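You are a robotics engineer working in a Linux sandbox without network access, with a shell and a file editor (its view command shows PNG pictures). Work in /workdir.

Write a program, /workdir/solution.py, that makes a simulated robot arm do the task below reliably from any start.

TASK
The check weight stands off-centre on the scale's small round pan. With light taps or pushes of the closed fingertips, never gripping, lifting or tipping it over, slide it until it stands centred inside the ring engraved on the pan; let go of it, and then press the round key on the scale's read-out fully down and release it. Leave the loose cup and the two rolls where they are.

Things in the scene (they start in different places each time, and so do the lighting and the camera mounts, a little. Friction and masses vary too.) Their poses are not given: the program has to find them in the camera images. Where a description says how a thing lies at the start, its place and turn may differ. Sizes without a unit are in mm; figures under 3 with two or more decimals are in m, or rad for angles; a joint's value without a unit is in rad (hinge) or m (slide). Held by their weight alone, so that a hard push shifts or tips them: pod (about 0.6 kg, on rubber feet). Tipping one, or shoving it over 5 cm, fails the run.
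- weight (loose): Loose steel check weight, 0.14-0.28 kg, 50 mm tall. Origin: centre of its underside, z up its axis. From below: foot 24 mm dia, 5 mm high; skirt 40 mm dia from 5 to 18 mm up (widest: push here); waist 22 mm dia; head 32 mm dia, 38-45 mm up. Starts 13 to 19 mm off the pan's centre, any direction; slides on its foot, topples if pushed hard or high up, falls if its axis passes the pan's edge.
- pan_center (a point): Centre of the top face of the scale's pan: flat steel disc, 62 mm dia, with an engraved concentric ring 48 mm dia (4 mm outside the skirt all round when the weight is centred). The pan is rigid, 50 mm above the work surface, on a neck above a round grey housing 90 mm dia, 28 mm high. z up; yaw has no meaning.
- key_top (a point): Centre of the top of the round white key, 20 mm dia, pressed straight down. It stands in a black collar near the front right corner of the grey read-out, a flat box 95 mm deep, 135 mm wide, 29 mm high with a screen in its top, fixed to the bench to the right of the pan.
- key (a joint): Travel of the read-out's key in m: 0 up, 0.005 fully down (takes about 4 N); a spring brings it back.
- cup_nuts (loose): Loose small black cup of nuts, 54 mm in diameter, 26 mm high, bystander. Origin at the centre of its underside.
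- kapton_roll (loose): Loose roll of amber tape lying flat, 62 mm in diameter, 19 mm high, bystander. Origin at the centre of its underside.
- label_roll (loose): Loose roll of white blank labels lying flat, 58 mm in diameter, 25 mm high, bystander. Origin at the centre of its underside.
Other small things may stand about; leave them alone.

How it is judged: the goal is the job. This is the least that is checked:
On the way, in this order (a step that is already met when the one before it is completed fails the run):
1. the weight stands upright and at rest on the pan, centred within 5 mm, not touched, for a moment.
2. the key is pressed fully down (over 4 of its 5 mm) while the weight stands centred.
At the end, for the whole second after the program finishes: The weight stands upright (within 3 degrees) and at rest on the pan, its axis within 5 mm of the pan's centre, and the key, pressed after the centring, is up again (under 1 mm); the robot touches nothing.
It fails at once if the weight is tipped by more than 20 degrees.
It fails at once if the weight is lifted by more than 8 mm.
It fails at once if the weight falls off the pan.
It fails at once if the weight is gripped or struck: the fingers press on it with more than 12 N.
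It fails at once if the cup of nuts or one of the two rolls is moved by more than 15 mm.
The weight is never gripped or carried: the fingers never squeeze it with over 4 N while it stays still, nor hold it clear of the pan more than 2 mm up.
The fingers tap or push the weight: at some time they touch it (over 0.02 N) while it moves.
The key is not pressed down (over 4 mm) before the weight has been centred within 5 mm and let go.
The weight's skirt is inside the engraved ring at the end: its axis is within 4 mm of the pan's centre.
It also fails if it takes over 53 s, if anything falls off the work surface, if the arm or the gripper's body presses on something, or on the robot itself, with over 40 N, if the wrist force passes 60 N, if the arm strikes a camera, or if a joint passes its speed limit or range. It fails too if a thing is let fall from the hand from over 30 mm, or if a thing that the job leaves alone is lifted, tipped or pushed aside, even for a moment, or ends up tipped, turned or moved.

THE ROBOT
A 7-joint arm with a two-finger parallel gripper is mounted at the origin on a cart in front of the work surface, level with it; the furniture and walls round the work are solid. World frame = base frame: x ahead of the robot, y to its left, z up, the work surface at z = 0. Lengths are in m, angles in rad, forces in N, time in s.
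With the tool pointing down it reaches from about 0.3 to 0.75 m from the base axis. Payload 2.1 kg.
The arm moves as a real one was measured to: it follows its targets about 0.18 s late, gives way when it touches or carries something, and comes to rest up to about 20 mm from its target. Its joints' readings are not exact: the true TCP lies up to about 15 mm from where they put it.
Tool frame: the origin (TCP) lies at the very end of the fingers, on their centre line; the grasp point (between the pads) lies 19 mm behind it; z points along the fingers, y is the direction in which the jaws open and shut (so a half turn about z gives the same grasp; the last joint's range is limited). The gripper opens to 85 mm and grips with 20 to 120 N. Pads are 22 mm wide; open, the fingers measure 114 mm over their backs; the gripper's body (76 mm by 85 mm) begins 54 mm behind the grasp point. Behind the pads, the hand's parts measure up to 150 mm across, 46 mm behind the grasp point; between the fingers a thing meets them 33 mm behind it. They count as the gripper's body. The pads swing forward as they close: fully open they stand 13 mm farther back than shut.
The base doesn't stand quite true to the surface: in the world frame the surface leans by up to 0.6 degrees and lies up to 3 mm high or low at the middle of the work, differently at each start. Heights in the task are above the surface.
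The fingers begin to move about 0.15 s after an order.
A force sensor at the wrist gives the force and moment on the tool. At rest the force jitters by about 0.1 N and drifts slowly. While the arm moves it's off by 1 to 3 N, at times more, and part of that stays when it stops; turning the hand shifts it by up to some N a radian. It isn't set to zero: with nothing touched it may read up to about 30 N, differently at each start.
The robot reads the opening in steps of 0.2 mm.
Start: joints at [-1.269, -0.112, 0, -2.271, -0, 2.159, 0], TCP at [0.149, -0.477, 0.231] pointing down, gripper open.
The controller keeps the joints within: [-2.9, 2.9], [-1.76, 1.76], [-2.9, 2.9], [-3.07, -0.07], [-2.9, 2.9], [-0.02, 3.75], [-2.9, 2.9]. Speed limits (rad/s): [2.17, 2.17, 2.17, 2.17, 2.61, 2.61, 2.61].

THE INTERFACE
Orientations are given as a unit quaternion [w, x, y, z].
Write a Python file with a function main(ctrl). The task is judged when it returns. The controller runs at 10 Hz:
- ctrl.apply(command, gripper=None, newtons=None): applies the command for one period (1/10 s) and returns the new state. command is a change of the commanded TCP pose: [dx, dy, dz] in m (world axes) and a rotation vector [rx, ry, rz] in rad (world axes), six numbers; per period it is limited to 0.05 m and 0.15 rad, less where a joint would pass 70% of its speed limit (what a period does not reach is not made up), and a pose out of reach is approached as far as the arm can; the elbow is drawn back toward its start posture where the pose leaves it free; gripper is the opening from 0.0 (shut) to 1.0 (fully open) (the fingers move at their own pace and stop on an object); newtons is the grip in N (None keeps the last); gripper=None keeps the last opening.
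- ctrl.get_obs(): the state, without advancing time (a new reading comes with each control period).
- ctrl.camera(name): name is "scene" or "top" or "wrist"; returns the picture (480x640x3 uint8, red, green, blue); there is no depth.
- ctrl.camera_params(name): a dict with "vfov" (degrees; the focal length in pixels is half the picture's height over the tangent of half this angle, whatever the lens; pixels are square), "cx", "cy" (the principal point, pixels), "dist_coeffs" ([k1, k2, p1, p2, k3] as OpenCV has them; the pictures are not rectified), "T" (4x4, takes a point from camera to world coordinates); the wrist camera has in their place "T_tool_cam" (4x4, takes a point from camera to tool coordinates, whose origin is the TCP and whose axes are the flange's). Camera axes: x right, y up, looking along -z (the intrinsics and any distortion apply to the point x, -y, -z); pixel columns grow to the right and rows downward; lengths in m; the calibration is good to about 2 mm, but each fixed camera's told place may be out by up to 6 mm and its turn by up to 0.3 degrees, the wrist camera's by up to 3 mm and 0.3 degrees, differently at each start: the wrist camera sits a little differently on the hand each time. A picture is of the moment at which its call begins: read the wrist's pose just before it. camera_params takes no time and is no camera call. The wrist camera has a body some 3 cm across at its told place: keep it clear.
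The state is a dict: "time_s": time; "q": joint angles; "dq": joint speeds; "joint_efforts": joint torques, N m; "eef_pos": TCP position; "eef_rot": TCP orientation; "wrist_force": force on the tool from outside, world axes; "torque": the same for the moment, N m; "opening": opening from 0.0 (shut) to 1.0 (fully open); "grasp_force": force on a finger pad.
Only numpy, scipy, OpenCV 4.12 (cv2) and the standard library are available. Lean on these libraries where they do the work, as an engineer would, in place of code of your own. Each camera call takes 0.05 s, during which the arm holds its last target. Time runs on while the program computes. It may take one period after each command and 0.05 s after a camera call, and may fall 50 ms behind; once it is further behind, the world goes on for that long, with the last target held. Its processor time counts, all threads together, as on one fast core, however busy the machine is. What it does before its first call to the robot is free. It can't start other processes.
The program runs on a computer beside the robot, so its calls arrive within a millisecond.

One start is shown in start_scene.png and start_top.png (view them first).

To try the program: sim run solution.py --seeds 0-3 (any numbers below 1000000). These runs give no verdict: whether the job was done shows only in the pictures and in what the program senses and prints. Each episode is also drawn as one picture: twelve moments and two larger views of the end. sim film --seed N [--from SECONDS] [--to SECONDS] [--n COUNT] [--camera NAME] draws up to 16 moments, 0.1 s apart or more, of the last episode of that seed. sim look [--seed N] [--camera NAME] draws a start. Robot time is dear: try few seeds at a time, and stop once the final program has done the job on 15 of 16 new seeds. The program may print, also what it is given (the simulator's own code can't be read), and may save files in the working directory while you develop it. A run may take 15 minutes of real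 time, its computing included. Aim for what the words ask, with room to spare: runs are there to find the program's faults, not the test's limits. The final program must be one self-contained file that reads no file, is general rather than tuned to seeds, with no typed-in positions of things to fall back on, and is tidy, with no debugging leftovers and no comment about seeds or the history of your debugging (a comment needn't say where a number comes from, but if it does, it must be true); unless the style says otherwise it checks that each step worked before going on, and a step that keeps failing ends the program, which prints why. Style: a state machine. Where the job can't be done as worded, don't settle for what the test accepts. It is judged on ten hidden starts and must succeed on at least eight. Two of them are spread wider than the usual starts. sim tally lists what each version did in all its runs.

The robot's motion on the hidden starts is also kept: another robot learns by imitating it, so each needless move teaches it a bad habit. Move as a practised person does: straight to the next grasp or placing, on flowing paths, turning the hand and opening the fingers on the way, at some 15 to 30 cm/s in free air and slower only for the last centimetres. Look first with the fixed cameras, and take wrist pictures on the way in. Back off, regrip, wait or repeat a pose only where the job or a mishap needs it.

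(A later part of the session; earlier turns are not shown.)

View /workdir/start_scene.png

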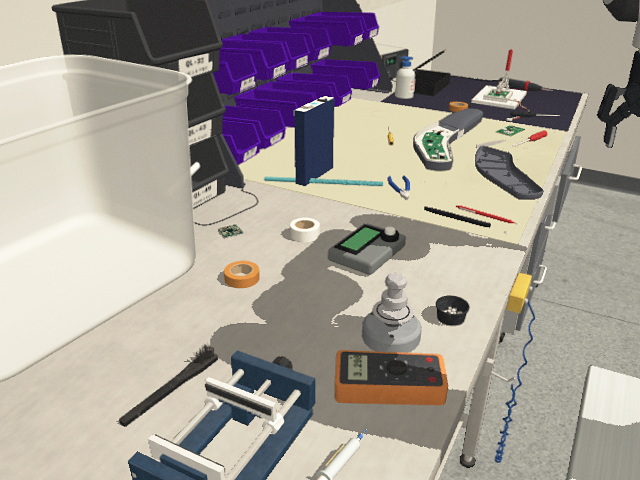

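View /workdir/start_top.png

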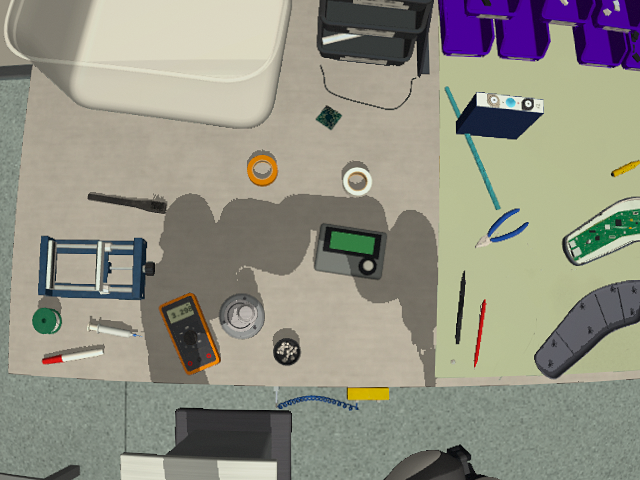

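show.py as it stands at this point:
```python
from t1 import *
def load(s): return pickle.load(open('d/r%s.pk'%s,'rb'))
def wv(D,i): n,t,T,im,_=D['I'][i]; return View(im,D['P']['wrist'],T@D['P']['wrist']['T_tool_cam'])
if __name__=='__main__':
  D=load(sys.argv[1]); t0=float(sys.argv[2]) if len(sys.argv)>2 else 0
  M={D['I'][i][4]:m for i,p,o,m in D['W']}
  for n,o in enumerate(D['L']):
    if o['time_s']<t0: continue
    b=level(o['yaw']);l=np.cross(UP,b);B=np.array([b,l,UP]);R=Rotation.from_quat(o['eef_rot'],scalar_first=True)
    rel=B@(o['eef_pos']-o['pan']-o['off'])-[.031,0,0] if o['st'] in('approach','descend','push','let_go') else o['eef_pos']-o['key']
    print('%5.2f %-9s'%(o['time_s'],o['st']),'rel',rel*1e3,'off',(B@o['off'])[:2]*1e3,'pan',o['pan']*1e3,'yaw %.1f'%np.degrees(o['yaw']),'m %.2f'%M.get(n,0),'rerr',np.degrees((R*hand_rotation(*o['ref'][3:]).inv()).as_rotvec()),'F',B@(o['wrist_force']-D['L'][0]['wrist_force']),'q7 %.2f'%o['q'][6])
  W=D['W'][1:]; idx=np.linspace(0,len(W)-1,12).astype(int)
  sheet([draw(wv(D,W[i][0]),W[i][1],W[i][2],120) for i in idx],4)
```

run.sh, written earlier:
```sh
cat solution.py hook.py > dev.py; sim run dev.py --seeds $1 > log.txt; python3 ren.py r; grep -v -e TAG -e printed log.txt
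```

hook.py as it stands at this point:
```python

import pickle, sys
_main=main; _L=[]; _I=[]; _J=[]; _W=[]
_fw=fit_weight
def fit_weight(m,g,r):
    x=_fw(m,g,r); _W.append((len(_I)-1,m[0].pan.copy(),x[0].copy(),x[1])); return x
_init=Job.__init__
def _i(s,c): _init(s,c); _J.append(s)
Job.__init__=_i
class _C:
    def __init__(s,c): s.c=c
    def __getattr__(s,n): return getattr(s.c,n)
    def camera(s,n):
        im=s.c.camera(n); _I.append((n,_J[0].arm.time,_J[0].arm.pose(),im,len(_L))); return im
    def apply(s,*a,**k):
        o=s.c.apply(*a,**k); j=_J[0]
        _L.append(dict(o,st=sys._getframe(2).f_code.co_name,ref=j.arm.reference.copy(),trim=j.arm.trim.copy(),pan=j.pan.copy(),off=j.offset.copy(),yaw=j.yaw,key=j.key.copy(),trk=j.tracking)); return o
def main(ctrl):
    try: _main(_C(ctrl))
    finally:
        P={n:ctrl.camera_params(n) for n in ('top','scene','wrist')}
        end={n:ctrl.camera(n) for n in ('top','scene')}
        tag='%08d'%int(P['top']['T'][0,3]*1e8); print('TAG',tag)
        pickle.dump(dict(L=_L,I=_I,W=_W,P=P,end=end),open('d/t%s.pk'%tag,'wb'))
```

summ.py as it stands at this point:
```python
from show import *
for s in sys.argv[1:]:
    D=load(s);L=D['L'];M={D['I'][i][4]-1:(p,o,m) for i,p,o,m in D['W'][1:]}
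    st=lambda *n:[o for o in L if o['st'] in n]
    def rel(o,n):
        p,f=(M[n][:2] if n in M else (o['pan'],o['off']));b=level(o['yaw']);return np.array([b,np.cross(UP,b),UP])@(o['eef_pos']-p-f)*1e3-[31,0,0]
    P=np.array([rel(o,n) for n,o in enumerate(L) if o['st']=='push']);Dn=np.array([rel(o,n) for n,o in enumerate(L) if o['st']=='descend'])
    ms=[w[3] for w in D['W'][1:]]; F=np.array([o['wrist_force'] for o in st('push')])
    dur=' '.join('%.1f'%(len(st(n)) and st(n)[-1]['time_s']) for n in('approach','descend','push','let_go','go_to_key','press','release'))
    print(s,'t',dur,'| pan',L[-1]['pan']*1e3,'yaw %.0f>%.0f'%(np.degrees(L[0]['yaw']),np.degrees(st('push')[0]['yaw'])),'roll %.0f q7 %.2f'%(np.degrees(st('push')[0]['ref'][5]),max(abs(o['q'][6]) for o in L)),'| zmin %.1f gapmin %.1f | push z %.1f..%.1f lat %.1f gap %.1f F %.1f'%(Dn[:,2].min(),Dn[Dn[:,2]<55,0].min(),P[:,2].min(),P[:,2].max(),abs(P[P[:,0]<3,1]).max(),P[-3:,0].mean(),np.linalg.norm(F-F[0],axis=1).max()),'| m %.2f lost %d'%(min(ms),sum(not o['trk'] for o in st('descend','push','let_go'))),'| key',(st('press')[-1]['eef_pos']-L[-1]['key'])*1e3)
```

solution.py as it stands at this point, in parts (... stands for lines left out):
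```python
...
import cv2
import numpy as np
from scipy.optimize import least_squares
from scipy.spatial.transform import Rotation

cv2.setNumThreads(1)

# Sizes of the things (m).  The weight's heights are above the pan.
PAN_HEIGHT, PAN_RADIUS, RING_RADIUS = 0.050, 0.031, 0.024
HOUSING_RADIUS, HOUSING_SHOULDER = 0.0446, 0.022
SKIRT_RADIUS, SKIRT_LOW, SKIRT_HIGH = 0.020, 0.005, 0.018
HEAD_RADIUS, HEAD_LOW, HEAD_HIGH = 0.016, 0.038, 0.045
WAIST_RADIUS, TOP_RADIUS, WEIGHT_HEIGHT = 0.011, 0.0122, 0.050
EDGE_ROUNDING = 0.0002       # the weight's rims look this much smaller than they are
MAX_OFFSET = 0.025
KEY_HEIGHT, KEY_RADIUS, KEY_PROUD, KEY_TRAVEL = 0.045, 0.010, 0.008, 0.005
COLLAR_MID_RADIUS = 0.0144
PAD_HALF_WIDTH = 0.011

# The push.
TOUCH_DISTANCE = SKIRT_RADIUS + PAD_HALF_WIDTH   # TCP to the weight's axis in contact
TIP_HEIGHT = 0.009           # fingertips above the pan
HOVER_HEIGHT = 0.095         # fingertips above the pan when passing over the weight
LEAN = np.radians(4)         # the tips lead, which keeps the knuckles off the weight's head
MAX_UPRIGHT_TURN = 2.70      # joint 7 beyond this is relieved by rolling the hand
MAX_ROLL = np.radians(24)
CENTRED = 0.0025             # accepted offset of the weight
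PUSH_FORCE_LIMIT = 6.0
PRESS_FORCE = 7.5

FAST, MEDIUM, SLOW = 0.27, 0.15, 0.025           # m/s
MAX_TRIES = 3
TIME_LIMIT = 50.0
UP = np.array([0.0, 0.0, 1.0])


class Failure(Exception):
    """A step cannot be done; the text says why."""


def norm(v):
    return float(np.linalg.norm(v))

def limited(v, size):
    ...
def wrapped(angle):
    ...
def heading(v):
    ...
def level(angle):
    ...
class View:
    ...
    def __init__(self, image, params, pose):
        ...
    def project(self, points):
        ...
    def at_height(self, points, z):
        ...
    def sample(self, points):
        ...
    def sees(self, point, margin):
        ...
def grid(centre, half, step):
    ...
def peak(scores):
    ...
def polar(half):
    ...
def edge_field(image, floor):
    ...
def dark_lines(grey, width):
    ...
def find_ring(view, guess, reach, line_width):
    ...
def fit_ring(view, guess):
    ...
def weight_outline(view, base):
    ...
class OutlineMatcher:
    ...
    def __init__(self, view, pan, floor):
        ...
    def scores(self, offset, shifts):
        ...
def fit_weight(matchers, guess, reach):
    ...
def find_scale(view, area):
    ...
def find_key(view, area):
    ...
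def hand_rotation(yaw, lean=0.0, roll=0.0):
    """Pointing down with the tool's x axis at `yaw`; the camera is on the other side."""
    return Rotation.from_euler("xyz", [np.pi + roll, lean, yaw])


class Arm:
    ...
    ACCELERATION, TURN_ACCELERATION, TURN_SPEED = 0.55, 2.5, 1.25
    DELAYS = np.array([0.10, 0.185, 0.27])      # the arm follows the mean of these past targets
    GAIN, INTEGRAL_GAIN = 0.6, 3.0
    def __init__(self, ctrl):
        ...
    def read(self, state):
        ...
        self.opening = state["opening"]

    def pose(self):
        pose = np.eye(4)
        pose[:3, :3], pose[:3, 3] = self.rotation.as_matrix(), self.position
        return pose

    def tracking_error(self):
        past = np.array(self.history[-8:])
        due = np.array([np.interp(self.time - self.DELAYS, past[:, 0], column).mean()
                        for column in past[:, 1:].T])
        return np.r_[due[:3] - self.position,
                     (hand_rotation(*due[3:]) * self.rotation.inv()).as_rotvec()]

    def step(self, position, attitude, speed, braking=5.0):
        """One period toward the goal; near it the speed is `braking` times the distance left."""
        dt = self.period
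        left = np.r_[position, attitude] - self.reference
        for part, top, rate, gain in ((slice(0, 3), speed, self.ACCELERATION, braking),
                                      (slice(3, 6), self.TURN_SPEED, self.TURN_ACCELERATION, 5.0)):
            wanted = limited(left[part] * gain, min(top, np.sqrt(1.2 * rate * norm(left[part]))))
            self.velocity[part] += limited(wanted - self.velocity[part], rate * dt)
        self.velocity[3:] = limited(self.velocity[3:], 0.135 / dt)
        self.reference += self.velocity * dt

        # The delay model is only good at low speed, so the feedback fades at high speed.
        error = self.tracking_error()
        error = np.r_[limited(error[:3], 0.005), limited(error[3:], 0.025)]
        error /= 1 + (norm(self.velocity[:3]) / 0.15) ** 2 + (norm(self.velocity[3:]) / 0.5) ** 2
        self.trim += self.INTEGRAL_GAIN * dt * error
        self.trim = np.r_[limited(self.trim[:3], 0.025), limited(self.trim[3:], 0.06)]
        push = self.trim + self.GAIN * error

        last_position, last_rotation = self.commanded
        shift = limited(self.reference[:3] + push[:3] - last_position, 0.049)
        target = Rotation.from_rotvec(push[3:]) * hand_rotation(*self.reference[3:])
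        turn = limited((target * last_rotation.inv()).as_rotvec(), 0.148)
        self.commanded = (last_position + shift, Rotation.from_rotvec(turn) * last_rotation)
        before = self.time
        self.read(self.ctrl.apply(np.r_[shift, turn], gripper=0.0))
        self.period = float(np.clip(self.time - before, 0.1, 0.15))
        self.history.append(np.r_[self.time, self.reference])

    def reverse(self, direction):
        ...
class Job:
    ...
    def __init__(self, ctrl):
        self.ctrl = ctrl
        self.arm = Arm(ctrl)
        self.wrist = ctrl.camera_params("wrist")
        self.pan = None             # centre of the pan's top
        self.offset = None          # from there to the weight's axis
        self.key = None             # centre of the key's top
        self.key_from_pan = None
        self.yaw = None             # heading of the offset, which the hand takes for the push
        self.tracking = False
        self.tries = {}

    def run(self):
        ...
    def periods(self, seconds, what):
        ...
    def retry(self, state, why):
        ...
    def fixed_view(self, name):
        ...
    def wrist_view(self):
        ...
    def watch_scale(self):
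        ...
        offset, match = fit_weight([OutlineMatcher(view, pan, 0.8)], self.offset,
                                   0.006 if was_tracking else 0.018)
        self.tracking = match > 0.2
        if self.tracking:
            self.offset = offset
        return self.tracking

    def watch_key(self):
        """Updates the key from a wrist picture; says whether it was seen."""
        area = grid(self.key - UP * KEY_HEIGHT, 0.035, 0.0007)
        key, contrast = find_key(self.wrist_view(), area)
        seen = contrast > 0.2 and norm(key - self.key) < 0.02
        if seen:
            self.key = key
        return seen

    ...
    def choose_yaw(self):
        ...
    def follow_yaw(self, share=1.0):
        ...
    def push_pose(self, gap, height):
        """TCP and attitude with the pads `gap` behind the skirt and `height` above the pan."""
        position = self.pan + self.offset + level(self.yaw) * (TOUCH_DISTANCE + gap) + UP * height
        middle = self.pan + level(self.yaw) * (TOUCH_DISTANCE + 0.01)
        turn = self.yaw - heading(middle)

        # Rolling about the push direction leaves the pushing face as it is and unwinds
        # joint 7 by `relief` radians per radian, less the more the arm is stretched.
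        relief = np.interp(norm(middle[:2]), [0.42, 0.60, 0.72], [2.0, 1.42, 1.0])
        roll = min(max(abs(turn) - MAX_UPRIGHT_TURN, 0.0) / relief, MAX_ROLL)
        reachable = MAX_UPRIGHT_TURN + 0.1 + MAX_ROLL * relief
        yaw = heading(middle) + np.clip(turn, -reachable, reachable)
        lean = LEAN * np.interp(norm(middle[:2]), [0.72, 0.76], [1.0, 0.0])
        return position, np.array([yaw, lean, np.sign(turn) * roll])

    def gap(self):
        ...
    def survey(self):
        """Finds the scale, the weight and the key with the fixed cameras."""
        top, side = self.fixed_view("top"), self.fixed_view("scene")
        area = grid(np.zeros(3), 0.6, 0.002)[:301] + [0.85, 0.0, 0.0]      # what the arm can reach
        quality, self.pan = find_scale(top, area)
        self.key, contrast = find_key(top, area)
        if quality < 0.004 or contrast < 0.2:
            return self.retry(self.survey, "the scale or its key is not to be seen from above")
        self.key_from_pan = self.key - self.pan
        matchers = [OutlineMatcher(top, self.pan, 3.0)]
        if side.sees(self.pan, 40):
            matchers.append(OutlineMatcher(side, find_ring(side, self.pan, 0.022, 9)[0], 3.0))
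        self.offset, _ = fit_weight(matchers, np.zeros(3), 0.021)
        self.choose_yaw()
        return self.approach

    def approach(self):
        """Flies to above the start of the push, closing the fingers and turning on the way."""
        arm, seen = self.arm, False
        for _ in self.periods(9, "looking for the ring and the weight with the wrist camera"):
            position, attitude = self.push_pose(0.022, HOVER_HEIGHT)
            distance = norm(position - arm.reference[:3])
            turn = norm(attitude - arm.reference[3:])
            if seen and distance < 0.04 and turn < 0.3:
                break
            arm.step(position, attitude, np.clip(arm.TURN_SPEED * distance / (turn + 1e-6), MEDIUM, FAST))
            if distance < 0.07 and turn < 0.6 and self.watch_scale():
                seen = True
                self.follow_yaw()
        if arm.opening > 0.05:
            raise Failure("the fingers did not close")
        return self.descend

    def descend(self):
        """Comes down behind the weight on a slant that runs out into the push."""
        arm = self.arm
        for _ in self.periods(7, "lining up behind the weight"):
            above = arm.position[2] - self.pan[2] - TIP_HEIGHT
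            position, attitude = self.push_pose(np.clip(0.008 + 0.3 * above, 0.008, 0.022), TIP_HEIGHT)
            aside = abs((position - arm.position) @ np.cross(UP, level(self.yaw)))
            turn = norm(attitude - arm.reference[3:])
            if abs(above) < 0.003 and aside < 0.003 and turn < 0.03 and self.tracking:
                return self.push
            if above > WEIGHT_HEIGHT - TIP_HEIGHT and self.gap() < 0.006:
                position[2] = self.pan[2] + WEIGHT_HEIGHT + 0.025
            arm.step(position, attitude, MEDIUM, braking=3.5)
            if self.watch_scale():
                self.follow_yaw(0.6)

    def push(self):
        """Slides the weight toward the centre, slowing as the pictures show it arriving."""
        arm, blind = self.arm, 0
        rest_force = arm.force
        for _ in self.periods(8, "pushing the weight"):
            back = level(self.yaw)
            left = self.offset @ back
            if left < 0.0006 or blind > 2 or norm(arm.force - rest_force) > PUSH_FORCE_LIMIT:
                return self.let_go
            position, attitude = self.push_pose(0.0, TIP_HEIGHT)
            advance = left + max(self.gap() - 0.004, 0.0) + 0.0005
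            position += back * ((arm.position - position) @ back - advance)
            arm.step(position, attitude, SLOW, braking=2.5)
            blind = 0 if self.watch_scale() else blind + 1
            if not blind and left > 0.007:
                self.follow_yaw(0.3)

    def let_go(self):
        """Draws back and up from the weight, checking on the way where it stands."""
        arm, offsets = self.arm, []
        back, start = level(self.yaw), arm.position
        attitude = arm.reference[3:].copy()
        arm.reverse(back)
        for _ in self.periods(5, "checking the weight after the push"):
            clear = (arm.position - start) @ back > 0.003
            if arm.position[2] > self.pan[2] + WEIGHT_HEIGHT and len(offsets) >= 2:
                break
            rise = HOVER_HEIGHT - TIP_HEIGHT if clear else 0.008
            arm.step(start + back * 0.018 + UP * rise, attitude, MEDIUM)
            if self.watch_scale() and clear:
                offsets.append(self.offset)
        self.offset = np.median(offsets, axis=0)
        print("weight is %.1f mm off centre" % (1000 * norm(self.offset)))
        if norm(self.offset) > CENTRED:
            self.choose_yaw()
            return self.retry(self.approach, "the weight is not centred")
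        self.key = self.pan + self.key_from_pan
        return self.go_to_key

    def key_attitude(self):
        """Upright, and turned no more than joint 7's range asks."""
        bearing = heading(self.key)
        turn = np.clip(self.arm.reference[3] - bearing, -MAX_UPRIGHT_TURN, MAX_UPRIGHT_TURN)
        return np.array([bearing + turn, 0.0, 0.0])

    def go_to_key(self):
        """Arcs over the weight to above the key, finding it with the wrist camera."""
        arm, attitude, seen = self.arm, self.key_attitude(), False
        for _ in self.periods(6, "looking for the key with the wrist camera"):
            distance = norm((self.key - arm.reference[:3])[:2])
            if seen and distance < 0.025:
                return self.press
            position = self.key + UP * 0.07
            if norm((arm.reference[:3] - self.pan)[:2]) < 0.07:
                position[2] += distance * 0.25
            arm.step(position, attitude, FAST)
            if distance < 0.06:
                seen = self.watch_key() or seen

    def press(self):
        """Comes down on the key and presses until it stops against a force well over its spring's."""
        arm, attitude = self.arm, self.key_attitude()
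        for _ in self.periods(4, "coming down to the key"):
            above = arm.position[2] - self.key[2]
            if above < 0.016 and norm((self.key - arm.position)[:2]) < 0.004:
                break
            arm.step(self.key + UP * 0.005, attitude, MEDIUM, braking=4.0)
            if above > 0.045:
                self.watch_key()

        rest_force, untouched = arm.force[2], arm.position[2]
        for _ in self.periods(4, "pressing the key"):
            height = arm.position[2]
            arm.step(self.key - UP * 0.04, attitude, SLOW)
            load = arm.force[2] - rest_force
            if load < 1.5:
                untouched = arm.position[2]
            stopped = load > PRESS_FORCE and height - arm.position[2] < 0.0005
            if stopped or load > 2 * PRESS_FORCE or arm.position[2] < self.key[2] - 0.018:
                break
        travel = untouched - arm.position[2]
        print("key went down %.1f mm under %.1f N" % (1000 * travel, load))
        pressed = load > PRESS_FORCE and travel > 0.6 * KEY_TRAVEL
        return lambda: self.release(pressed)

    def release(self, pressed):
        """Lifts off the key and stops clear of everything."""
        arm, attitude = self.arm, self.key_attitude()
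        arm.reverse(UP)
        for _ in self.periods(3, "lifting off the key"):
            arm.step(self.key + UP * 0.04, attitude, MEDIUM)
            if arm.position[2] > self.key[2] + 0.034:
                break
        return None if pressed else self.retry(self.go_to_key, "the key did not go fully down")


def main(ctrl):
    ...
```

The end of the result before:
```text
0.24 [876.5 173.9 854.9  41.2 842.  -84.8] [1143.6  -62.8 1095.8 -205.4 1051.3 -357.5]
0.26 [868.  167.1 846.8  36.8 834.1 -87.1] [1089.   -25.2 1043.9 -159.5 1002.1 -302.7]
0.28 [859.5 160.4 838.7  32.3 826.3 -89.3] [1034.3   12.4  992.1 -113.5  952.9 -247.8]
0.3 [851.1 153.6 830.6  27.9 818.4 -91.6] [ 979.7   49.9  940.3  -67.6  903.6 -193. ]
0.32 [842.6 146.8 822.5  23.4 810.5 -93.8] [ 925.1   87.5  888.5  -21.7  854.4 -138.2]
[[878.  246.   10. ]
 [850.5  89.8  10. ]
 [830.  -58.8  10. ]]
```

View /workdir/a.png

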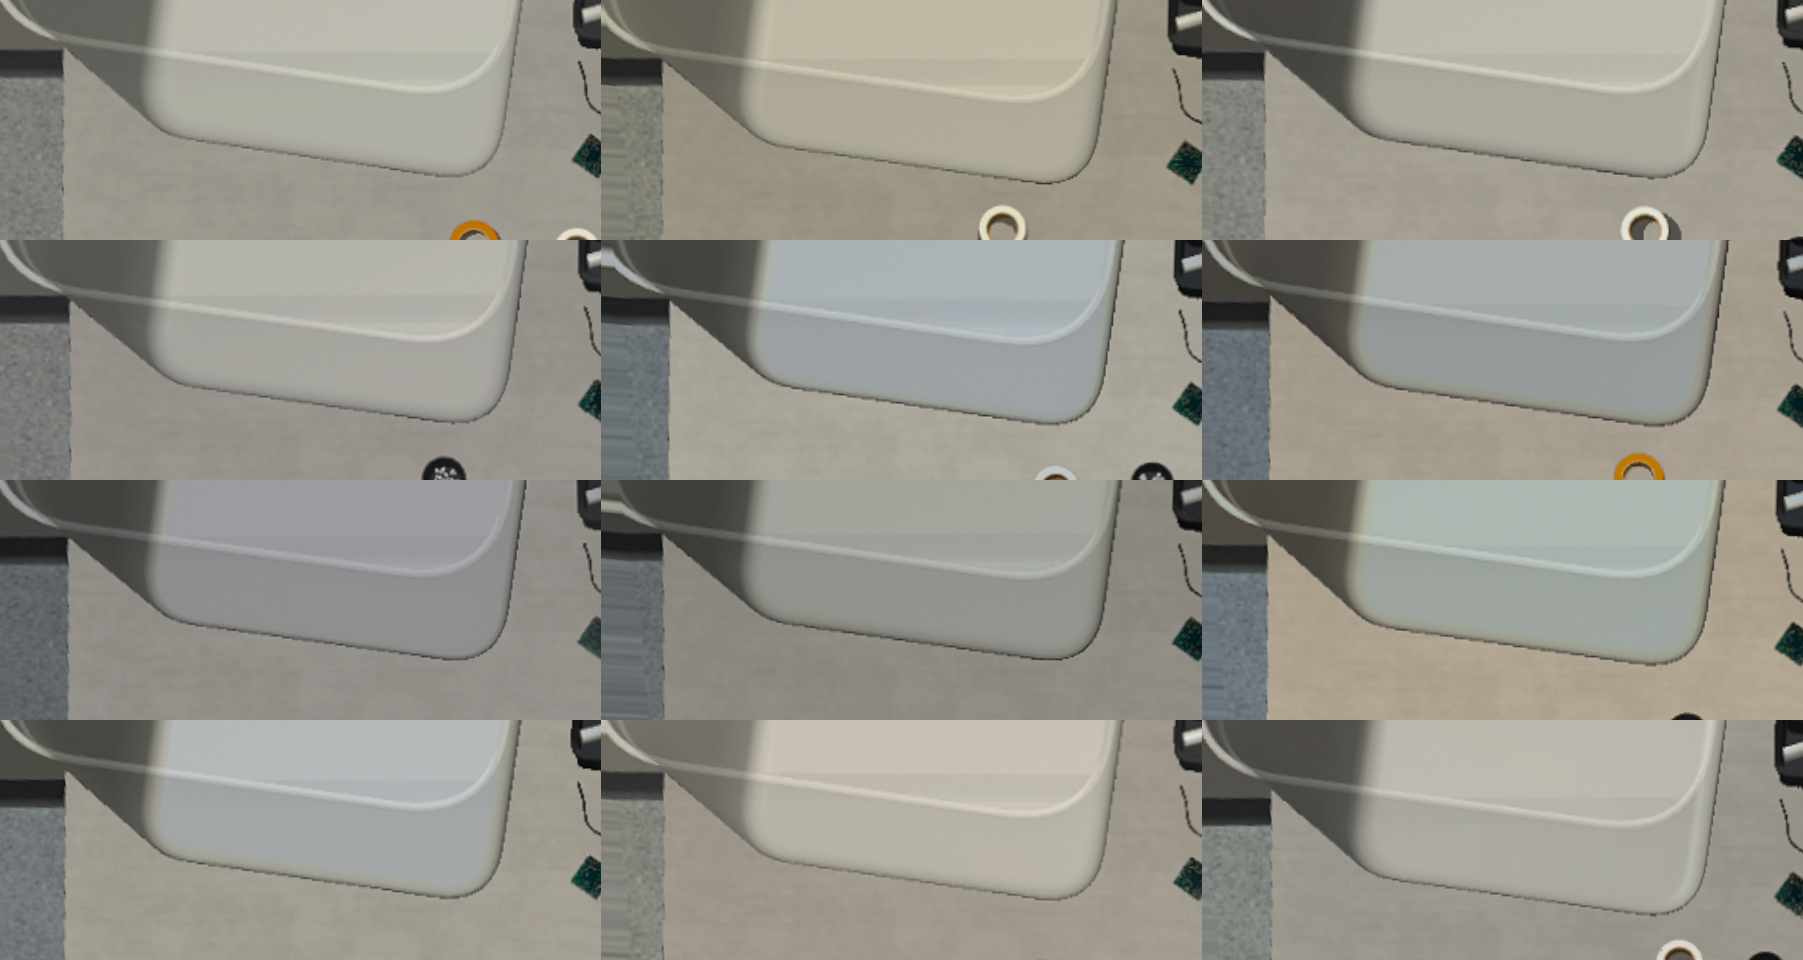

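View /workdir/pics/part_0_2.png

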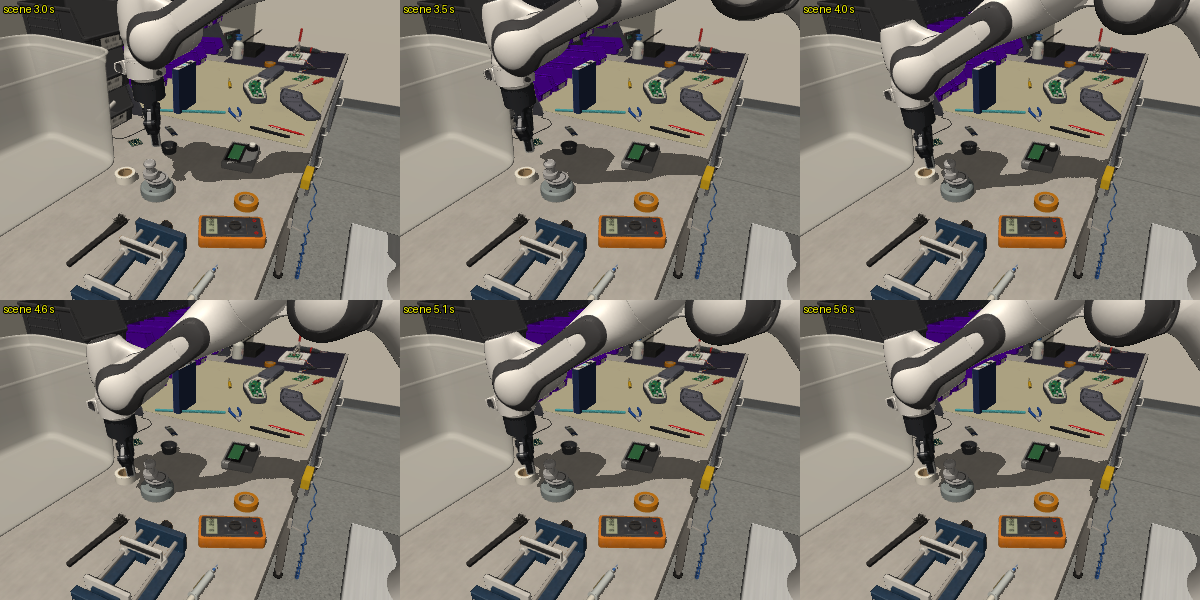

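```bash
cd /workdir; python3 - <<'E'
s=open('solution.py').read()
def rep(a,b):
    global s
    assert s.count(a)==1,a
    s=s.replace(a,b)
def between(a,b,new):
    global s
    i=s.index(a); j=s.index(b,i); s=s[:i]+new+s[j:]
rep("KEY_TRAVEL = 0.045,","KEY_TRAVEL = 0.047,")
rep("PAN_HEIGHT, PAN_RADIUS, RING_RADIUS = 0.050, 0.031, 0.024","PAN_HEIGHT, RING_RADIUS = 0.050, 0.024")
rep("HOVER_HEIGHT = 0.095         # fingertips above the pan when passing over the weight","HOVER_HEIGHT = 0.090         # the same on the way in, while the pan's height is uncertain\nLEAVE_HEIGHT = 0.075         # the same on the way out")
rep("PRESS_FORCE = 7.5\n","""PRESS_FORCE = 7.5
BUMP_FORCE = 15.0

# Tall furniture lines the back of the bench, so the wrist keeps within this distance of the
# base axis.  Its outermost parts are taken as spheres (x, y, z, radius) in the tool frame.
ENVELOPE = 0.785
WRIST_PARTS = np.array([[0.06, 0.04, -0.195, 0.02], [0.04, 0.06, -0.195, 0.02],
                        [0.0, 0.0, -0.28, 0.05], [-0.083, 0.0, -0.143, 0.02]])
""")
rep("0.27, 0.15, 0.025 ","0.27, 0.15, 0.022 ")
rep('''    return Rotation.from_euler("xyz", [np.pi + roll, lean, yaw])
''','''    return Rotation.from_euler("xyz", np.stack(np.broadcast_arrays(np.pi + roll, lean, yaw), -1))


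def tilt_within_envelope(position, yaw, roll, least_lean):
    """The lean and roll nearest to LEAN and `roll` that keep the wrist inside the envelope."""
    leans, rolls = (a.ravel() for a in np.meshgrid(
        np.linspace(least_lean, LEAN, 15), np.clip(roll + np.radians(np.arange(-24, 25)), -MAX_ROLL, MAX_ROLL)))
    parts = position[:, None] + hand_rotation(yaw, leans, rolls).as_matrix() @ WRIST_PARTS[:, :3].T
    outside = np.maximum((np.hypot(parts[:, 0], parts[:, 1]) + WRIST_PARTS[:, 3]).max(1) - ENVELOPE, 0)
    best = np.argmin((leans - LEAN) ** 2 + 0.5 * (rolls - roll) ** 2 + (25 * outside) ** 2)
    return leans[best], rolls[best]
''')
between("    def tracking_error","    def step",'''    def tracking_error(self):
        past = np.array(self.history[-8:])
        times = self.time - self.DELAYS - (self.period - 0.1) / 2
        due = np.array([np.interp(times, past[:, 0], column).mean() for column in past[:, 1:].T])
        return np.r_[due[:3] - self.position,
                     (hand_rotation(*due[3:]) * self.rotation.inv()).as_rotvec()]

''')
rep('''        error /= 1 + (norm(self.velocity[:3]) / 0.15) ** 2 + (norm(self.velocity[3:]) / 0.5) ** 2
        self.trim += self.INTEGRAL_GAIN * dt * error
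''','''        error /= 1 + (norm(self.velocity[:3]) / 0.15) ** 2 + (norm(self.velocity[3:]) / 0.5) ** 2
        self.trim += self.INTEGRAL_GAIN * dt * error
''')
rep('''        self.key_from_pan = None
''','''        self.surveyed_pan = None    # the pan and the key as the top camera places them
        self.surveyed_key = None
''')
rep("        self.key_from_pan = self.key - self.pan\n","        self.surveyed_pan, self.surveyed_key = self.pan, self.key\n")
rep("self.key = self.pan + self.key_from_pan","self.key = self.surveyed_key + self.reading_error()")
between("        lean = LEAN * np.interp","    def gap",'''
        # The hand may overhang the weight only while the fingers are still away from it.
        least_lean = -5.0 * gap - 1.2 * max(height - TIP_HEIGHT, 0.0)
        tilt = tilt_within_envelope(position - self.reading_error(), yaw, np.sign(turn) * roll, least_lean)
        return position, np.r_[yaw, tilt]

''')
rep('''    def watch_key(self):''','''    def reading_error(self):
        """How far the joint readings put things from where the top camera has them."""
        return self.pan - self.surveyed_pan

    def check_for_bump(self, rest_force):
        if norm(self.arm.force - rest_force) > BUMP_FORCE:
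            self.arm.reverse(UP)
            self.arm.step(self.arm.position + UP * 0.01, self.arm.reference[3:], SLOW)
            raise Failure("the hand ran into something")

    def watch_key(self):''')
rep("self.push_pose(0.022, HOVER_HEIGHT)","self.push_pose(0.018, HOVER_HEIGHT)")
between("    def descend","    def let_go",'''    def descend(self):
        """Comes down behind the weight on a curve that runs out into the push."""
        arm = self.arm
        rest_force = arm.force
        for _ in self.periods(7, "lining up behind the weight"):
            height = arm.position[2] - self.pan[2]
            planned = max(arm.reference[2] - self.pan[2], TIP_HEIGHT)
            position, attitude = self.push_pose(min(0.005 + 0.3 * planned, 0.018), planned)
            aside = abs((position - arm.position) @ np.cross(UP, level(self.yaw)))
            turn = abs(attitude[0] - arm.reference[3])
            if abs(height - TIP_HEIGHT - 0.001) < 0.004 and aside < 0.004 and turn < 0.04 and self.tracking:
                return self.push
            over_weight = height > WEIGHT_HEIGHT and self.gap() < 0.003
            position[2] = self.pan[2] + (LEAVE_HEIGHT if over_weight else TIP_HEIGHT + 0.002)
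            arm.step(position, attitude, MEDIUM, braking=3.2)
            self.check_for_bump(rest_force)
            if self.watch_scale():
                self.follow_yaw(0.6)

    def push(self):
        """Slides the weight toward the centre, slowing as the pictures show it arriving."""
        arm, blind = self.arm, 0
        rest_force, first_yaw = arm.force, self.yaw
        _, attitude = self.push_pose(0.0, TIP_HEIGHT)
        for _ in self.periods(8, "pushing the weight"):
            back = level(self.yaw)
            left = self.offset @ back
            if left < 0.001 or blind > 2 or norm(arm.force - rest_force) > PUSH_FORCE_LIMIT:
                return self.let_go
            advance = left + max(self.gap() - 0.004, 0.0) + 0.0003
            on_line = self.pan + self.offset + UP * TIP_HEIGHT
            position = on_line + back * ((arm.position - on_line) @ back - advance)
            steer = np.clip(self.yaw - first_yaw, -0.1, 0.1)
            arm.step(position, attitude + [steer, 0, 0], SLOW, braking=2.5)
            blind = 0 if self.watch_scale() else blind + 1
            if not blind and self.offset @ back > 0.007:
                self.yaw += 0.3 * wrapped(heading(self.offset) - self.yaw)

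''')
rep("arm.position[2] > self.pan[2] + WEIGHT_HEIGHT and len","arm.position[2] > self.pan[2] + WEIGHT_HEIGHT - 0.005 and len")
rep("rise = HOVER_HEIGHT - TIP_HEIGHT if","rise = LEAVE_HEIGHT - TIP_HEIGHT if")
rep("start + back * 0.018 +","start + back * 0.013 +")
between("    def go_to_key","    def release",'''    def go_to_key(self):
        """Crosses to above the key, straightening the hand and finding the key on the way."""
        arm, seen = self.arm, False
        for _ in self.periods(6, "looking for the key with the wrist camera"):
            distance = norm((self.key - arm.reference[:3])[:2])
            if seen and distance < 0.025:
                return self.press
            by_scale = norm((arm.reference[:3] - self.pan)[:2]) < 0.07
            attitude = arm.reference[3:] if by_scale else self.key_attitude()
            arm.step(self.key + UP * LEAVE_HEIGHT, attitude, FAST)
            if distance < 0.06:
                seen = self.watch_key() or seen

    def press(self):
        """Comes down on the key until it stops it with a force well over its spring's."""
        arm, attitude = self.arm, self.key_attitude()
        free_forces, untouched = [arm.force[2]], arm.position[2]
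        for _ in self.periods(6, "pressing the key"):
            height = arm.position[2] - self.key[2]
            sink = np.clip(3.2 * (arm.reference[2] - self.key[2] - 0.004), SLOW, MEDIUM)
            arm.step(np.r_[self.key[:2], arm.reference[2] - sink / 5.0], attitude, MEDIUM, braking=5.0)
            moved = self.key[2] + height - arm.position[2]
            if height - moved > 0.01:
                free_forces.append(arm.force[2])
            load = arm.force[2] - np.median(free_forces[-5:])
            if load < 1.2:
                untouched = arm.position[2]
            if (load > PRESS_FORCE and moved < 0.0005) or load > BUMP_FORCE or height < -0.018:
                break
            if height - moved > 0.045:
                self.watch_key()
        travel = untouched - arm.position[2]
        print("key went down about %.0f mm under %.1f N" % (1000 * travel, load))
        on_key = norm((arm.position - self.key)[:2]) < 0.7 * KEY_RADIUS
        self.pressed = on_key and load > PRESS_FORCE and travel > 0.5 * KEY_TRAVEL
        return self.release

''')
rep("def release(self, pressed)","def release(self)")
rep("None if pressed else","None if self.pressed else")
rep("        self.tracking = False\n        self.tries","        self.tracking = False       # whether the last wrist picture showed the pan and the weight\n        self.pressed = False\n        self.tries")
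open('solution.py','w').write(s)
s=open('hook.py').read()
s=s.replace("        end={n:ctrl.camera(n) for n in ('top','scene')}\n","        end=None\n").replace("P={n:ctrl.camera_params(n) for n in ('top','scene','wrist')}","pass").replace("    try: _main","    P={n:ctrl.camera_params(n) for n in ('top','scene','wrist')}\n    try: _main")
open('hook.py','w').write(s)
E
sed -i 's/roll %.0f q7/lean %.1f roll %.0f q7/; s/(np.degrees(st(.push.)\[0\]\[.ref.\]\[5\]),/(*np.degrees(st("push")[-1]["ref"][4:]),/' summ.py
sh run.sh 1-2; python3 summ.py 1 2; python3 show.py 2 2.5 | cut -c1-200
```

```text
seed 1: ran (12.4 s, 0.2 s of it while the program computed)
  peaks (forces smoothed over 0.04 s; joint_speed as a share of its limit): {'wrist_N': 10.9, 'joint_speed': 0.35}
    weight is 0.8 mm off centre
    key went down about 5 mm under 9.3 N
    done
seed 2: ran (12.59 s, 0.19 s of it while the program computed)
  peaks (forces smoothed over 0.04 s; joint_speed as a share of its limit): {'wrist_N': 9.84, 'joint_speed': 0.35}
    weight is 0.8 mm off centre
    key went down about 7 mm under 8.4 N
    done
seed 1 drawn, picture: /workdir/pics/film_32_1.png
seed 2 drawn, picture: /workdir/pics/film_32_2.png
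2 run
1 t 3.0 4.5 6.3 7.2 8.7 10.4 11.1 | pan [ 687.3 -101.6   58.7] yaw -17>-13 lean -0.0 roll 5 q7 0.57 | zmin 12.5 gapmin 13.4 | push z 4.9..17.0 lat 2.5 gap -0.3 F 1.5 | m 0.39 lost 0 | key [-2.2  1.6 -1.6]
2 t 3.0 4.9 6.3 7.2 8.8 10.6 11.3 | pan [648.5 -62.6  60.6] yaw 25>30 lean 3.1 roll -1 q7 1.20 | zmin 10.1 gapmin 14.5 | push z 8.4..11.9 lat 2.2 gap -1.6 F 1.2 | m 0.22 lost 0 | key [-0.7  0.8 -7.1]
 2.59 approach  rel [-167.2  -39.3  114.5] off [14.3 -0. ] pan [646. -53.  50.] yaw 24.8 m 0.00 rerr [-0.  -0.8  1.2] F [0.2 1.9 0.2] q7 -0.61
 2.69 approach  rel [-140.5  -32.6  110.6] off [14.3 -0. ] pan [646. -53.  50.] yaw 24.8 m 0.00 rerr [ 0.1 -0.9  1.2] F [-0.8  1.7 -0.8] q7 -0.56
 2.79 approach  rel [-114.2  -25.2  107. ] off [14.3 -0. ] pan [646. -53.  50.] yaw 24.8 m 0.00 rerr [ 0.2 -0.9  1.3] F [-0.2  1.6 -2.2] q7 -0.51
 2.89 approach  rel [-88.1 -18.  103.9] off [14.3 -0. ] pan [646. -53.  50.] yaw 24.8 m 0.00 rerr [ 0.4 -0.8  1.2] F [-0.8  3.  -0.7] q7 -0.47
 2.99 approach  rel [-63.2 -11.5 100.8] off [14.3 -0. ] pan [646. -53.  50.] yaw 24.8 m 0.00 rerr [ 0.6 -0.6  1.2] F [0.5 1.1 0.2] q7 -0.43
 3.14 descend   rel [-31.3   4.3  85.9] off [14.9  0. ] pan [649.  -62.   59.5] yaw 27.9 m 0.22 rerr [ 1.3 -0.6 -0.2] F [0.7 1.5 0.2] q7 -0.39
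 3.29 descend   rel [-12.2   4.2  80.4] off [14.6  0.3] pan [649.1 -62.5  59.8] yaw 29.4 m 0.47 rerr [ 0.9 -0.8 -2.1] F [ 0.6  1.3 -0.7] q7 -0.38
 3.44 descend   rel [-0.8  1.8 76.7] off [14.6  0.1] pan [649.1 -62.7  60. ] yaw 30.0 m 0.45 rerr [ 0.4 -0.4 -2.5] F [0.3 2.1 0.2] q7 -0.38
 3.59 descend   rel [ 8.1 -1.  75.3] off [14.3  0. ] pan [649.  -62.8  60. ] yaw 30.1 m 0.51 rerr [ 0.1 -0.2 -2.6] F [ 0.4  1.2 -0.1] q7 -0.38
 3.74 descend   rel [14.5 -3.  75.5] off [14.3  0. ] pan [649.  -62.9  60.1] yaw 30.1 m 0.53 rerr [-0.1 -0.2 -1.9] F [0.2 1.3 0.1] q7 -0.39
 3.89 descend   rel [16.4 -2.  70.4] off [14.2 -0.1] pan [648.9 -62.9  59.9] yaw 29.7 m 0.54 rerr [ 0.4  0.3 -0.7] F [0.6 2.  0.9] q7 -0.41
 4.04 descend   rel [15.9 -0.5 54.2] off [14.4 -0.1] pan [648.6 -62.8  59.6] yaw 29.3 m 0.55 rerr [-0.4  0.8 -0.1] F [ 0.9  0.7 -0.3] q7 -0.41
 4.19 descend   rel [16.9 -0.8 32.8] off [14.5  0. ] pan [648.7 -62.5  59.5] yaw 29.6 m 0.57 rerr [-0.1  0.4 -0.1] F [ 0.2  2.5 -0.3] q7 -0.41
 4.34 descend   rel [16.9 -2.8 16.9] off [14.5  0. ] pan [648.6 -62.1  59.5] yaw 29.7 m 0.55 rerr [-0.6 -0.4 -0.2] F [ 0.5  1.5 -0.9] q7 -0.41
 4.49 descend   rel [15.4 -4.9 10.8] off [14.3  0. ] pan [648.5 -61.8  59.8] yaw 30.0 m 0.51 rerr [-0.7 -0.6 -0.4] F [ 0.   2.3 -0.6] q7 -0.41
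 4.64 descend   rel [14.5 -6.5 10.7] off [14.3  0. ] pan [648.5 -61.6  60. ] yaw 30.1 m 0.51 rerr [-0.7 -1.1 -0.2] F [0.2 1.6 0.3] q7 -0.42
 4.79 descend   rel [14.7 -6.  10.7] off [14.3  0. ] pan [648.4 -61.6  59.9] yaw 30.1 m 0.50 rerr [-0.4 -1.2 -0. ] F [ 0.4  1.7 -0.1] q7 -0.42
 4.94 descend   rel [14.9 -3.9 10.2] off [14.5 -0. ] pan [648.4 -61.6  59.9] yaw 29.9 m 0.51 rerr [-0.1 -0.7  0.2] F [ 0.1  1.6 -0.1] q7 -0.44
 5.09 push      rel [13.8 -2.5  9.5] off [14.5 -0. ] pan [648.4 -61.6  60. ] yaw 29.8 m 0.50 rerr [-0.6 -2.1  0.3] F [ 0.5  1.4 -0.4] q7 -0.44
 5.24 push      rel [6.5 0.3 8.4] off [14.5 -0. ] pan [648.3 -61.6  60. ] yaw 29.8 m 0.51 rerr [-0.5 -0.9  0.1] F [ 0.   2.  -0.7] q7 -0.45
 5.39 push      rel [1.2 0.1 8.9] off [14.5 -0. ] pan [648.2 -61.7  60. ] yaw 29.8 m 0.46 rerr [-0.4 -0.1  0.1] F [-0.2  2.2 -0.6] q7 -0.46
 5.54 push      rel [ 0.2 -1.7 10.7] off [14.5 -0. ] pan [648.3 -61.8  60. ] yaw 29.8 m 0.47 rerr [-0.4 -0.2  0. ] F [-0.5  2.  -0.1] q7 -0.47
 5.69 push      rel [ 0.2 -2.2 11.9] off [14.5 -0. ] pan [648.3 -61.8  60. ] yaw 29.8 m 0.49 rerr [-0.1 -0.2  0. ] F [ 0.2  1.8 -0.1] q7 -0.47
 5.84 push      rel [-1.4 -2.  11.2] off [14.5 -0. ] pan [648.2 -61.8  59.9] yaw 29.8 m 0.48 rerr [ 0.1 -0.1  0. ] F [0.2 1.7 0.3] q7 -0.48
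 5.99 push      rel [-5.6 -0.8 10.2] off [14.5 -0. ] pan [648.1 -61.8  59.8] yaw 29.8 m 0.50 rerr [0.1 0.3 0. ] F [0.9 1.7 0.4] q7 -0.49
 6.14 push      rel [-7.7  0.2  9.7] off [10.8  0.2] pan [648.  -61.7  59.8] yaw 30.2 m 0.45 rerr [-0.   0.8 -0.3] F [0.3 1.8 0. ] q7 -0.49
 6.29 push      rel [-5.5  0.4  9.6] off [4.7 0.5] pan [648.  -61.7  59.9] yaw 30.2 m 0.48 rerr [-0.1  0.7 -0.2] F [0.4 1.6 0.1] q7 -0.49
 6.44 let_go    rel [-2.5  0.   9.9] off [0.6 0.6] pan [648.1 -61.6  59.7] yaw 30.2 m 0.49 rerr [-0.1  0.2 -0.1] F [-0.2  1.9 -0.2] q7 -0.50
 6.59 let_go    rel [ 3.6  2.  12.9] off [-0.4  0.5] pan [648.2 -61.4  59.9] yaw 30.2 m 0.42 rerr [-0.  -0.2  0.2] F [-0.3  1.4 -0.5] q7 -0.50
 6.74 let_go    rel [12.3  4.7 18.3] off [-0.6  0.6] pan [648.4 -61.3  60. ] yaw 30.2 m 0.46 rerr [ 0.  -0.9  0.6] F [ 1.   1.7 -0.4] q7 -0.50
 6.89 let_go    rel [16.   4.8 25.8] off [-0.7  0.4] pan [648.5 -61.5  60.2] yaw 30.2 m 0.47 rerr [-0.  -0.7  0.5] F [0.5 1.7 0.1] q7 -0.50
 7.04 let_go    rel [17.   1.5 40. ] off [-0.7  0.4] pan [648.5 -61.8  60.3] yaw 30.2 m 0.49 rerr [-0.1 -0.3  0. ] F [ 0.6  2.  -0.5] q7 -0.50
 7.19 let_go    rel [16.4 -1.3 59.5] off [-0.7  0.4] pan [648.5 -62.2  60.5] yaw 30.2 m 0.48 rerr [-0.1 -0.1 -0.3] F [0.7 1.1 0.3] q7 -0.50
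 7.34 go_to_key rel [214.5 311.5  77. ] off [-0.7  0.4] pan [648.5 -62.6  60.6] yaw 30.2 m 0.47 rerr [-0.1 -0.2 -0.3] F [-0.6  2.6  0.1] q7 -0.51
 7.44 go_to_key rel [213.8 308.9  82. ] off [-0.7  0.4] pan [648.5 -62.6  60.6] yaw 30.2 m 0.00 rerr [-0.1 -0.3 -0.1] F [1.1 1.8 0.7] q7 -0.52
 7.54 go_to_key rel [208.  299.6  83. ] off [-0.7  0.4] pan [648.5 -62.6  60.6] yaw 30.2 m 0.00 rerr [-0.3  0.1  0.1] F [1.5 2.7 0.1] q7 -0.54
 7.64 go_to_key rel [196.7 282.8  82.1] off [-0.7  0.4] pan [648.5 -62.6  60.6] yaw 30.2 m 0.00 rerr [-0.4  0.8  0.2] F [1.1 1.7 0.2] q7 -0.57
 7.74 go_to_key rel [184.  260.3  81.2] off [-0.7  0.4] pan [648.5 -62.6  60.6] yaw 30.2 m 0.00 rerr [-0.4  1.1  0.1] F [ 0.4  1.7 -1. ] q7 -0.60
 7.84 go_to_key rel [169.5 234.9  80.6] off [-0.7  0.4] pan [648.5 -62.6  60.6] yaw 30.2 m 0.00 rerr [-1.3  2.1  0.1] F [-2.1  0.6 -1.4] q7 -0.65
 7.94 go_to_key rel [154.5 210.6  80.2] off [-0.7  0.4] pan [648.5 -62.6  60.6] yaw 30.2 m 0.00 rerr [-1.4  2.2  0. ] F [-0.6  1.9 -0.4] q7 -0.70
 8.04 go_to_key rel [138.4 186.8  79.9] off [-0.7  0.4] pan [648.5 -62.6  60.6] yaw 30.2 m 0.00 rerr [-0.9  1.9 -0. ] F [0.1 2.6 0.3] q7 -0.76
 8.14 go_to_key rel [121.  163.2  79.8] off [-0.7  0.4] pan [648.5 -62.6  60.6] yaw 30.2 m 0.00 rerr [-0.4  1.6 -0.1] F [-0.3  1.4  0.7] q7 -0.82
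 8.24 go_to_key rel [103.5 140.7  79.7] off [-0.7  0.4] pan [648.5 -62.6  60.6] yaw 30.2 m 0.00 rerr [-0.2  1.3 -0.1] F [ 0.   1.9 -0.5] q7 -0.87
 8.34 go_to_key rel [ 86.6 119.2  79.4] off [-0.7  0.4] pan [648.5 -62.6  60.6] yaw 30.2 m 0.00 rerr [-0.   1.2 -0.1] F [-0.1  2.   0.4] q7 -0.92
 8.44 go_to_key rel [70.3 98.3 79. ] off [-0.7  0.4] pan [648.5 -62.6  60.6] yaw 30.2 m 0.00 rerr [ 0.1  1.1 -0. ] F [ 0.1  0.1 -0.3] q7 -0.97
 8.54 go_to_key rel [54.5 77.5 78.4] off [-0.7  0.4] pan [648.5 -62.6  60.6] yaw 30.2 m 0.00 rerr [ 0.2  1.  -0. ] F [ 1.1  1.3 -0.5] q7 -1.01
 8.64 go_to_key rel [39.7 57.5 77.8] off [-0.7  0.4] pan [648.5 -62.6  60.6] yaw 30.2 m 0.00 rerr [ 0.2  0.9 -0. ] F [ 0.3  0.  -0.4] q7 -1.06
 8.79 go_to_key rel [24.5 34.4 76.8] off [-0.7  0.4] pan [648.5 -62.6  60.6] yaw 30.2 m 0.00 rerr [ 0.3  0.8 -0.1] F [-1.1  0.8  0.8] q7 -1.11
 8.94 press     rel [15.  22.2 75.9] off [-0.7  0.4] pan [648.5 -62.6  60.6] yaw 30.2 m 0.00 rerr [ 0.3  0.6 -0.1] F [-0.6  1.8  0. ] q7 -1.15
 9.09 press     rel [ 8.  12.2 71.6] off [-0.7  0.4] pan [648.5 -62.6  60.6] yaw 30.2 m 0.00 rerr [0.2 0.3 0.1] F [-0.5  1.1  0.2] q7 -1.17
 9.24 press     rel [-0.6  7.  60.7] off [-0.7  0.4] pan [648.5 -62.6  60.6] yaw 30.2 m 0.00 rerr [ 0.1 -0.1  0.1] F [ 0.1  1.9 -0.2] q7 -1.19
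 9.39 press     rel [-4.6  4.4 41.8] off [-0.7  0.4] pan [648.5 -62.6  60.6] yaw 30.2 m 0.00 rerr [ 0.  -0.1  0. ] F [-0.4  1.2  0.2] q7 -1.20
 9.49 press     rel [-5.   3.9 28.4] off [-0.7  0.4] pan [648.5 -62.6  60.6] yaw 30.2 m 0.00 rerr [-0.   0.1  0. ] F [ 0.1  1.2 -0.6] q7 -1.20
 9.59 press     rel [-5.3  3.7 16.4] off [-0.7  0.4] pan [648.5 -62.6  60.6] yaw 30.2 m 0.00 rerr [-0.   0.3  0.1] F [-0.4  1.  -0.9] q7 -1.20
 9.69 press     rel [-5.3  4.1  7.7] off [-0.7  0.4] pan [648.5 -62.6  60.6] yaw 30.2 m 0.00 rerr [-0.   0.4  0.1] F [ 0.2  1.2 -1. ] q7 -1.20
 9.79 press     rel [-4.6  4.4  3.4] off [-0.7  0.4] pan [648.5 -62.6  60.6] yaw 30.2 m 0.00 rerr [0.  0.3 0.1] F [-0.1  1.6 -0.6] q7 -1.20
 9.89 press     rel [-3.8  4.1  2.7] off [-0.7  0.4] pan [648.5 -62.6  60.6] yaw 30.2 m 0.00 rerr [0.  0.2 0. ] F [ 0.1  1.8 -0.7] q7 -1.20
 9.99 press     rel [-2.9  3.1  3.6] off [-0.7  0.4] pan [648.5 -62.6  60.6] yaw 30.2 m 0.00 rerr [-0. -0. -0.] F [0.  1.9 0.2] q7 -1.20
10.09 press     rel [-2.3  2.1  4.2] off [-0.7  0.4] pan [648.5 -62.6  60.6] yaw 30.2 m 0.00 rerr [-0.  -0.1 -0.1] F [0.1 1.4 0.2] q7 -1.20
10.19 press     rel [-1.8  1.4  3.2] off [-0.7  0.4] pan [648.5 -62.6  60.6] yaw 30.2 m 0.00 rerr [ 0.  -0.2 -0.1] F [-0.4  1.5  0.2] q7 -1.20
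10.29 press     rel [-1.2  1.1  0.1] off [-0.7  0.4] pan [648.5 -62.6  60.6] yaw 30.2 m 0.00 rerr [ 0.1 -0.1 -0.1] F [-0.1  1.2 -0.2] q7 -1.20
10.39 press     rel [-1.   1.1 -4.4] off [-0.7  0.4] pan [648.5 -62.6  60.6] yaw 30.2 m 0.00 rerr [ 0.1 -0.1 -0.1] F [-0.5  2.6  2.3] q7 -1.20
10.49 press     rel [-0.8  0.9 -7.3] off [-0.7  0.4] pan [648.5 -62.6  60.6] yaw 30.2 m 0.00 rerr [ 0.2 -0.  -0.1] F [-3.   6.2 12.9] q7 -1.20
10.59 press     rel [-0.7  0.8 -7.1] off [-0.7  0.4] pan [648.5 -62.6  60.6] yaw 30.2 m 0.00 rerr [ 0.2 -0.1 -0.1] F [-2.5  6.5  8.2] q7 -1.20
10.69 release   rel [-0.7  0.9 -7.1] off [-0.7  0.4] pan [648.5 -62.6  60.6] yaw 30.2 m 0.00 rerr [ 0.2 -0.1 -0.1] F [-2.3  6.5  8.6] q7 -1.20
10.79 release   rel [-0.   0.5 -6.2] off [-0.7  0.4] pan [648.5 -62.6  60.6] yaw 30.2 m 0.00 rerr [ 0.2 -0.2 -0.1] F [-1.9  4.6  2.7] q7 -1.20
10.89 release   rel [ 2.6 -1.  -2. ] off [-0.7  0.4] pan [648.5 -62.6  60.6] yaw 30.2 m 0.00 rerr [-0.  -0.5 -0.1] F [-0.8  2.7  1.1] q7 -1.20
10.99 release   rel [ 6.4 -2.7  6.4] off [-0.7  0.4] pan [648.5 -62.6  60.6] yaw 30.2 m 0.00 rerr [-0.2 -0.8 -0. ] F [ 0.5  1.2 -0.7] q7 -1.20
11.09 release   rel [ 8.4 -3.2 17.8] off [-0.7  0.4] pan [648.5 -62.6  60.6] yaw 30.2 m 0.00 rerr [-0.1 -0.9 -0. ] F [-0.3  1.9  0.2] q7 -1.20
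11.19 release   rel [ 8.3 -2.4 29. ] off [-0.7  0.4] pan [648.5 -62.6  60.6] yaw 30.2 m 0.00 rerr [ 0.1 -0.8  0. ] F [-0.2  1.5  1.1] q7 -1.20
11.29 release   rel [ 7.  -1.6 37. ] off [-0.7  0.4] pan [648.5 -62.6  60.6] yaw 30.2 m 0.00 rerr [ 0.2 -0.7  0.1] F [-0.1  2.2  0.7] q7 -1.20
```

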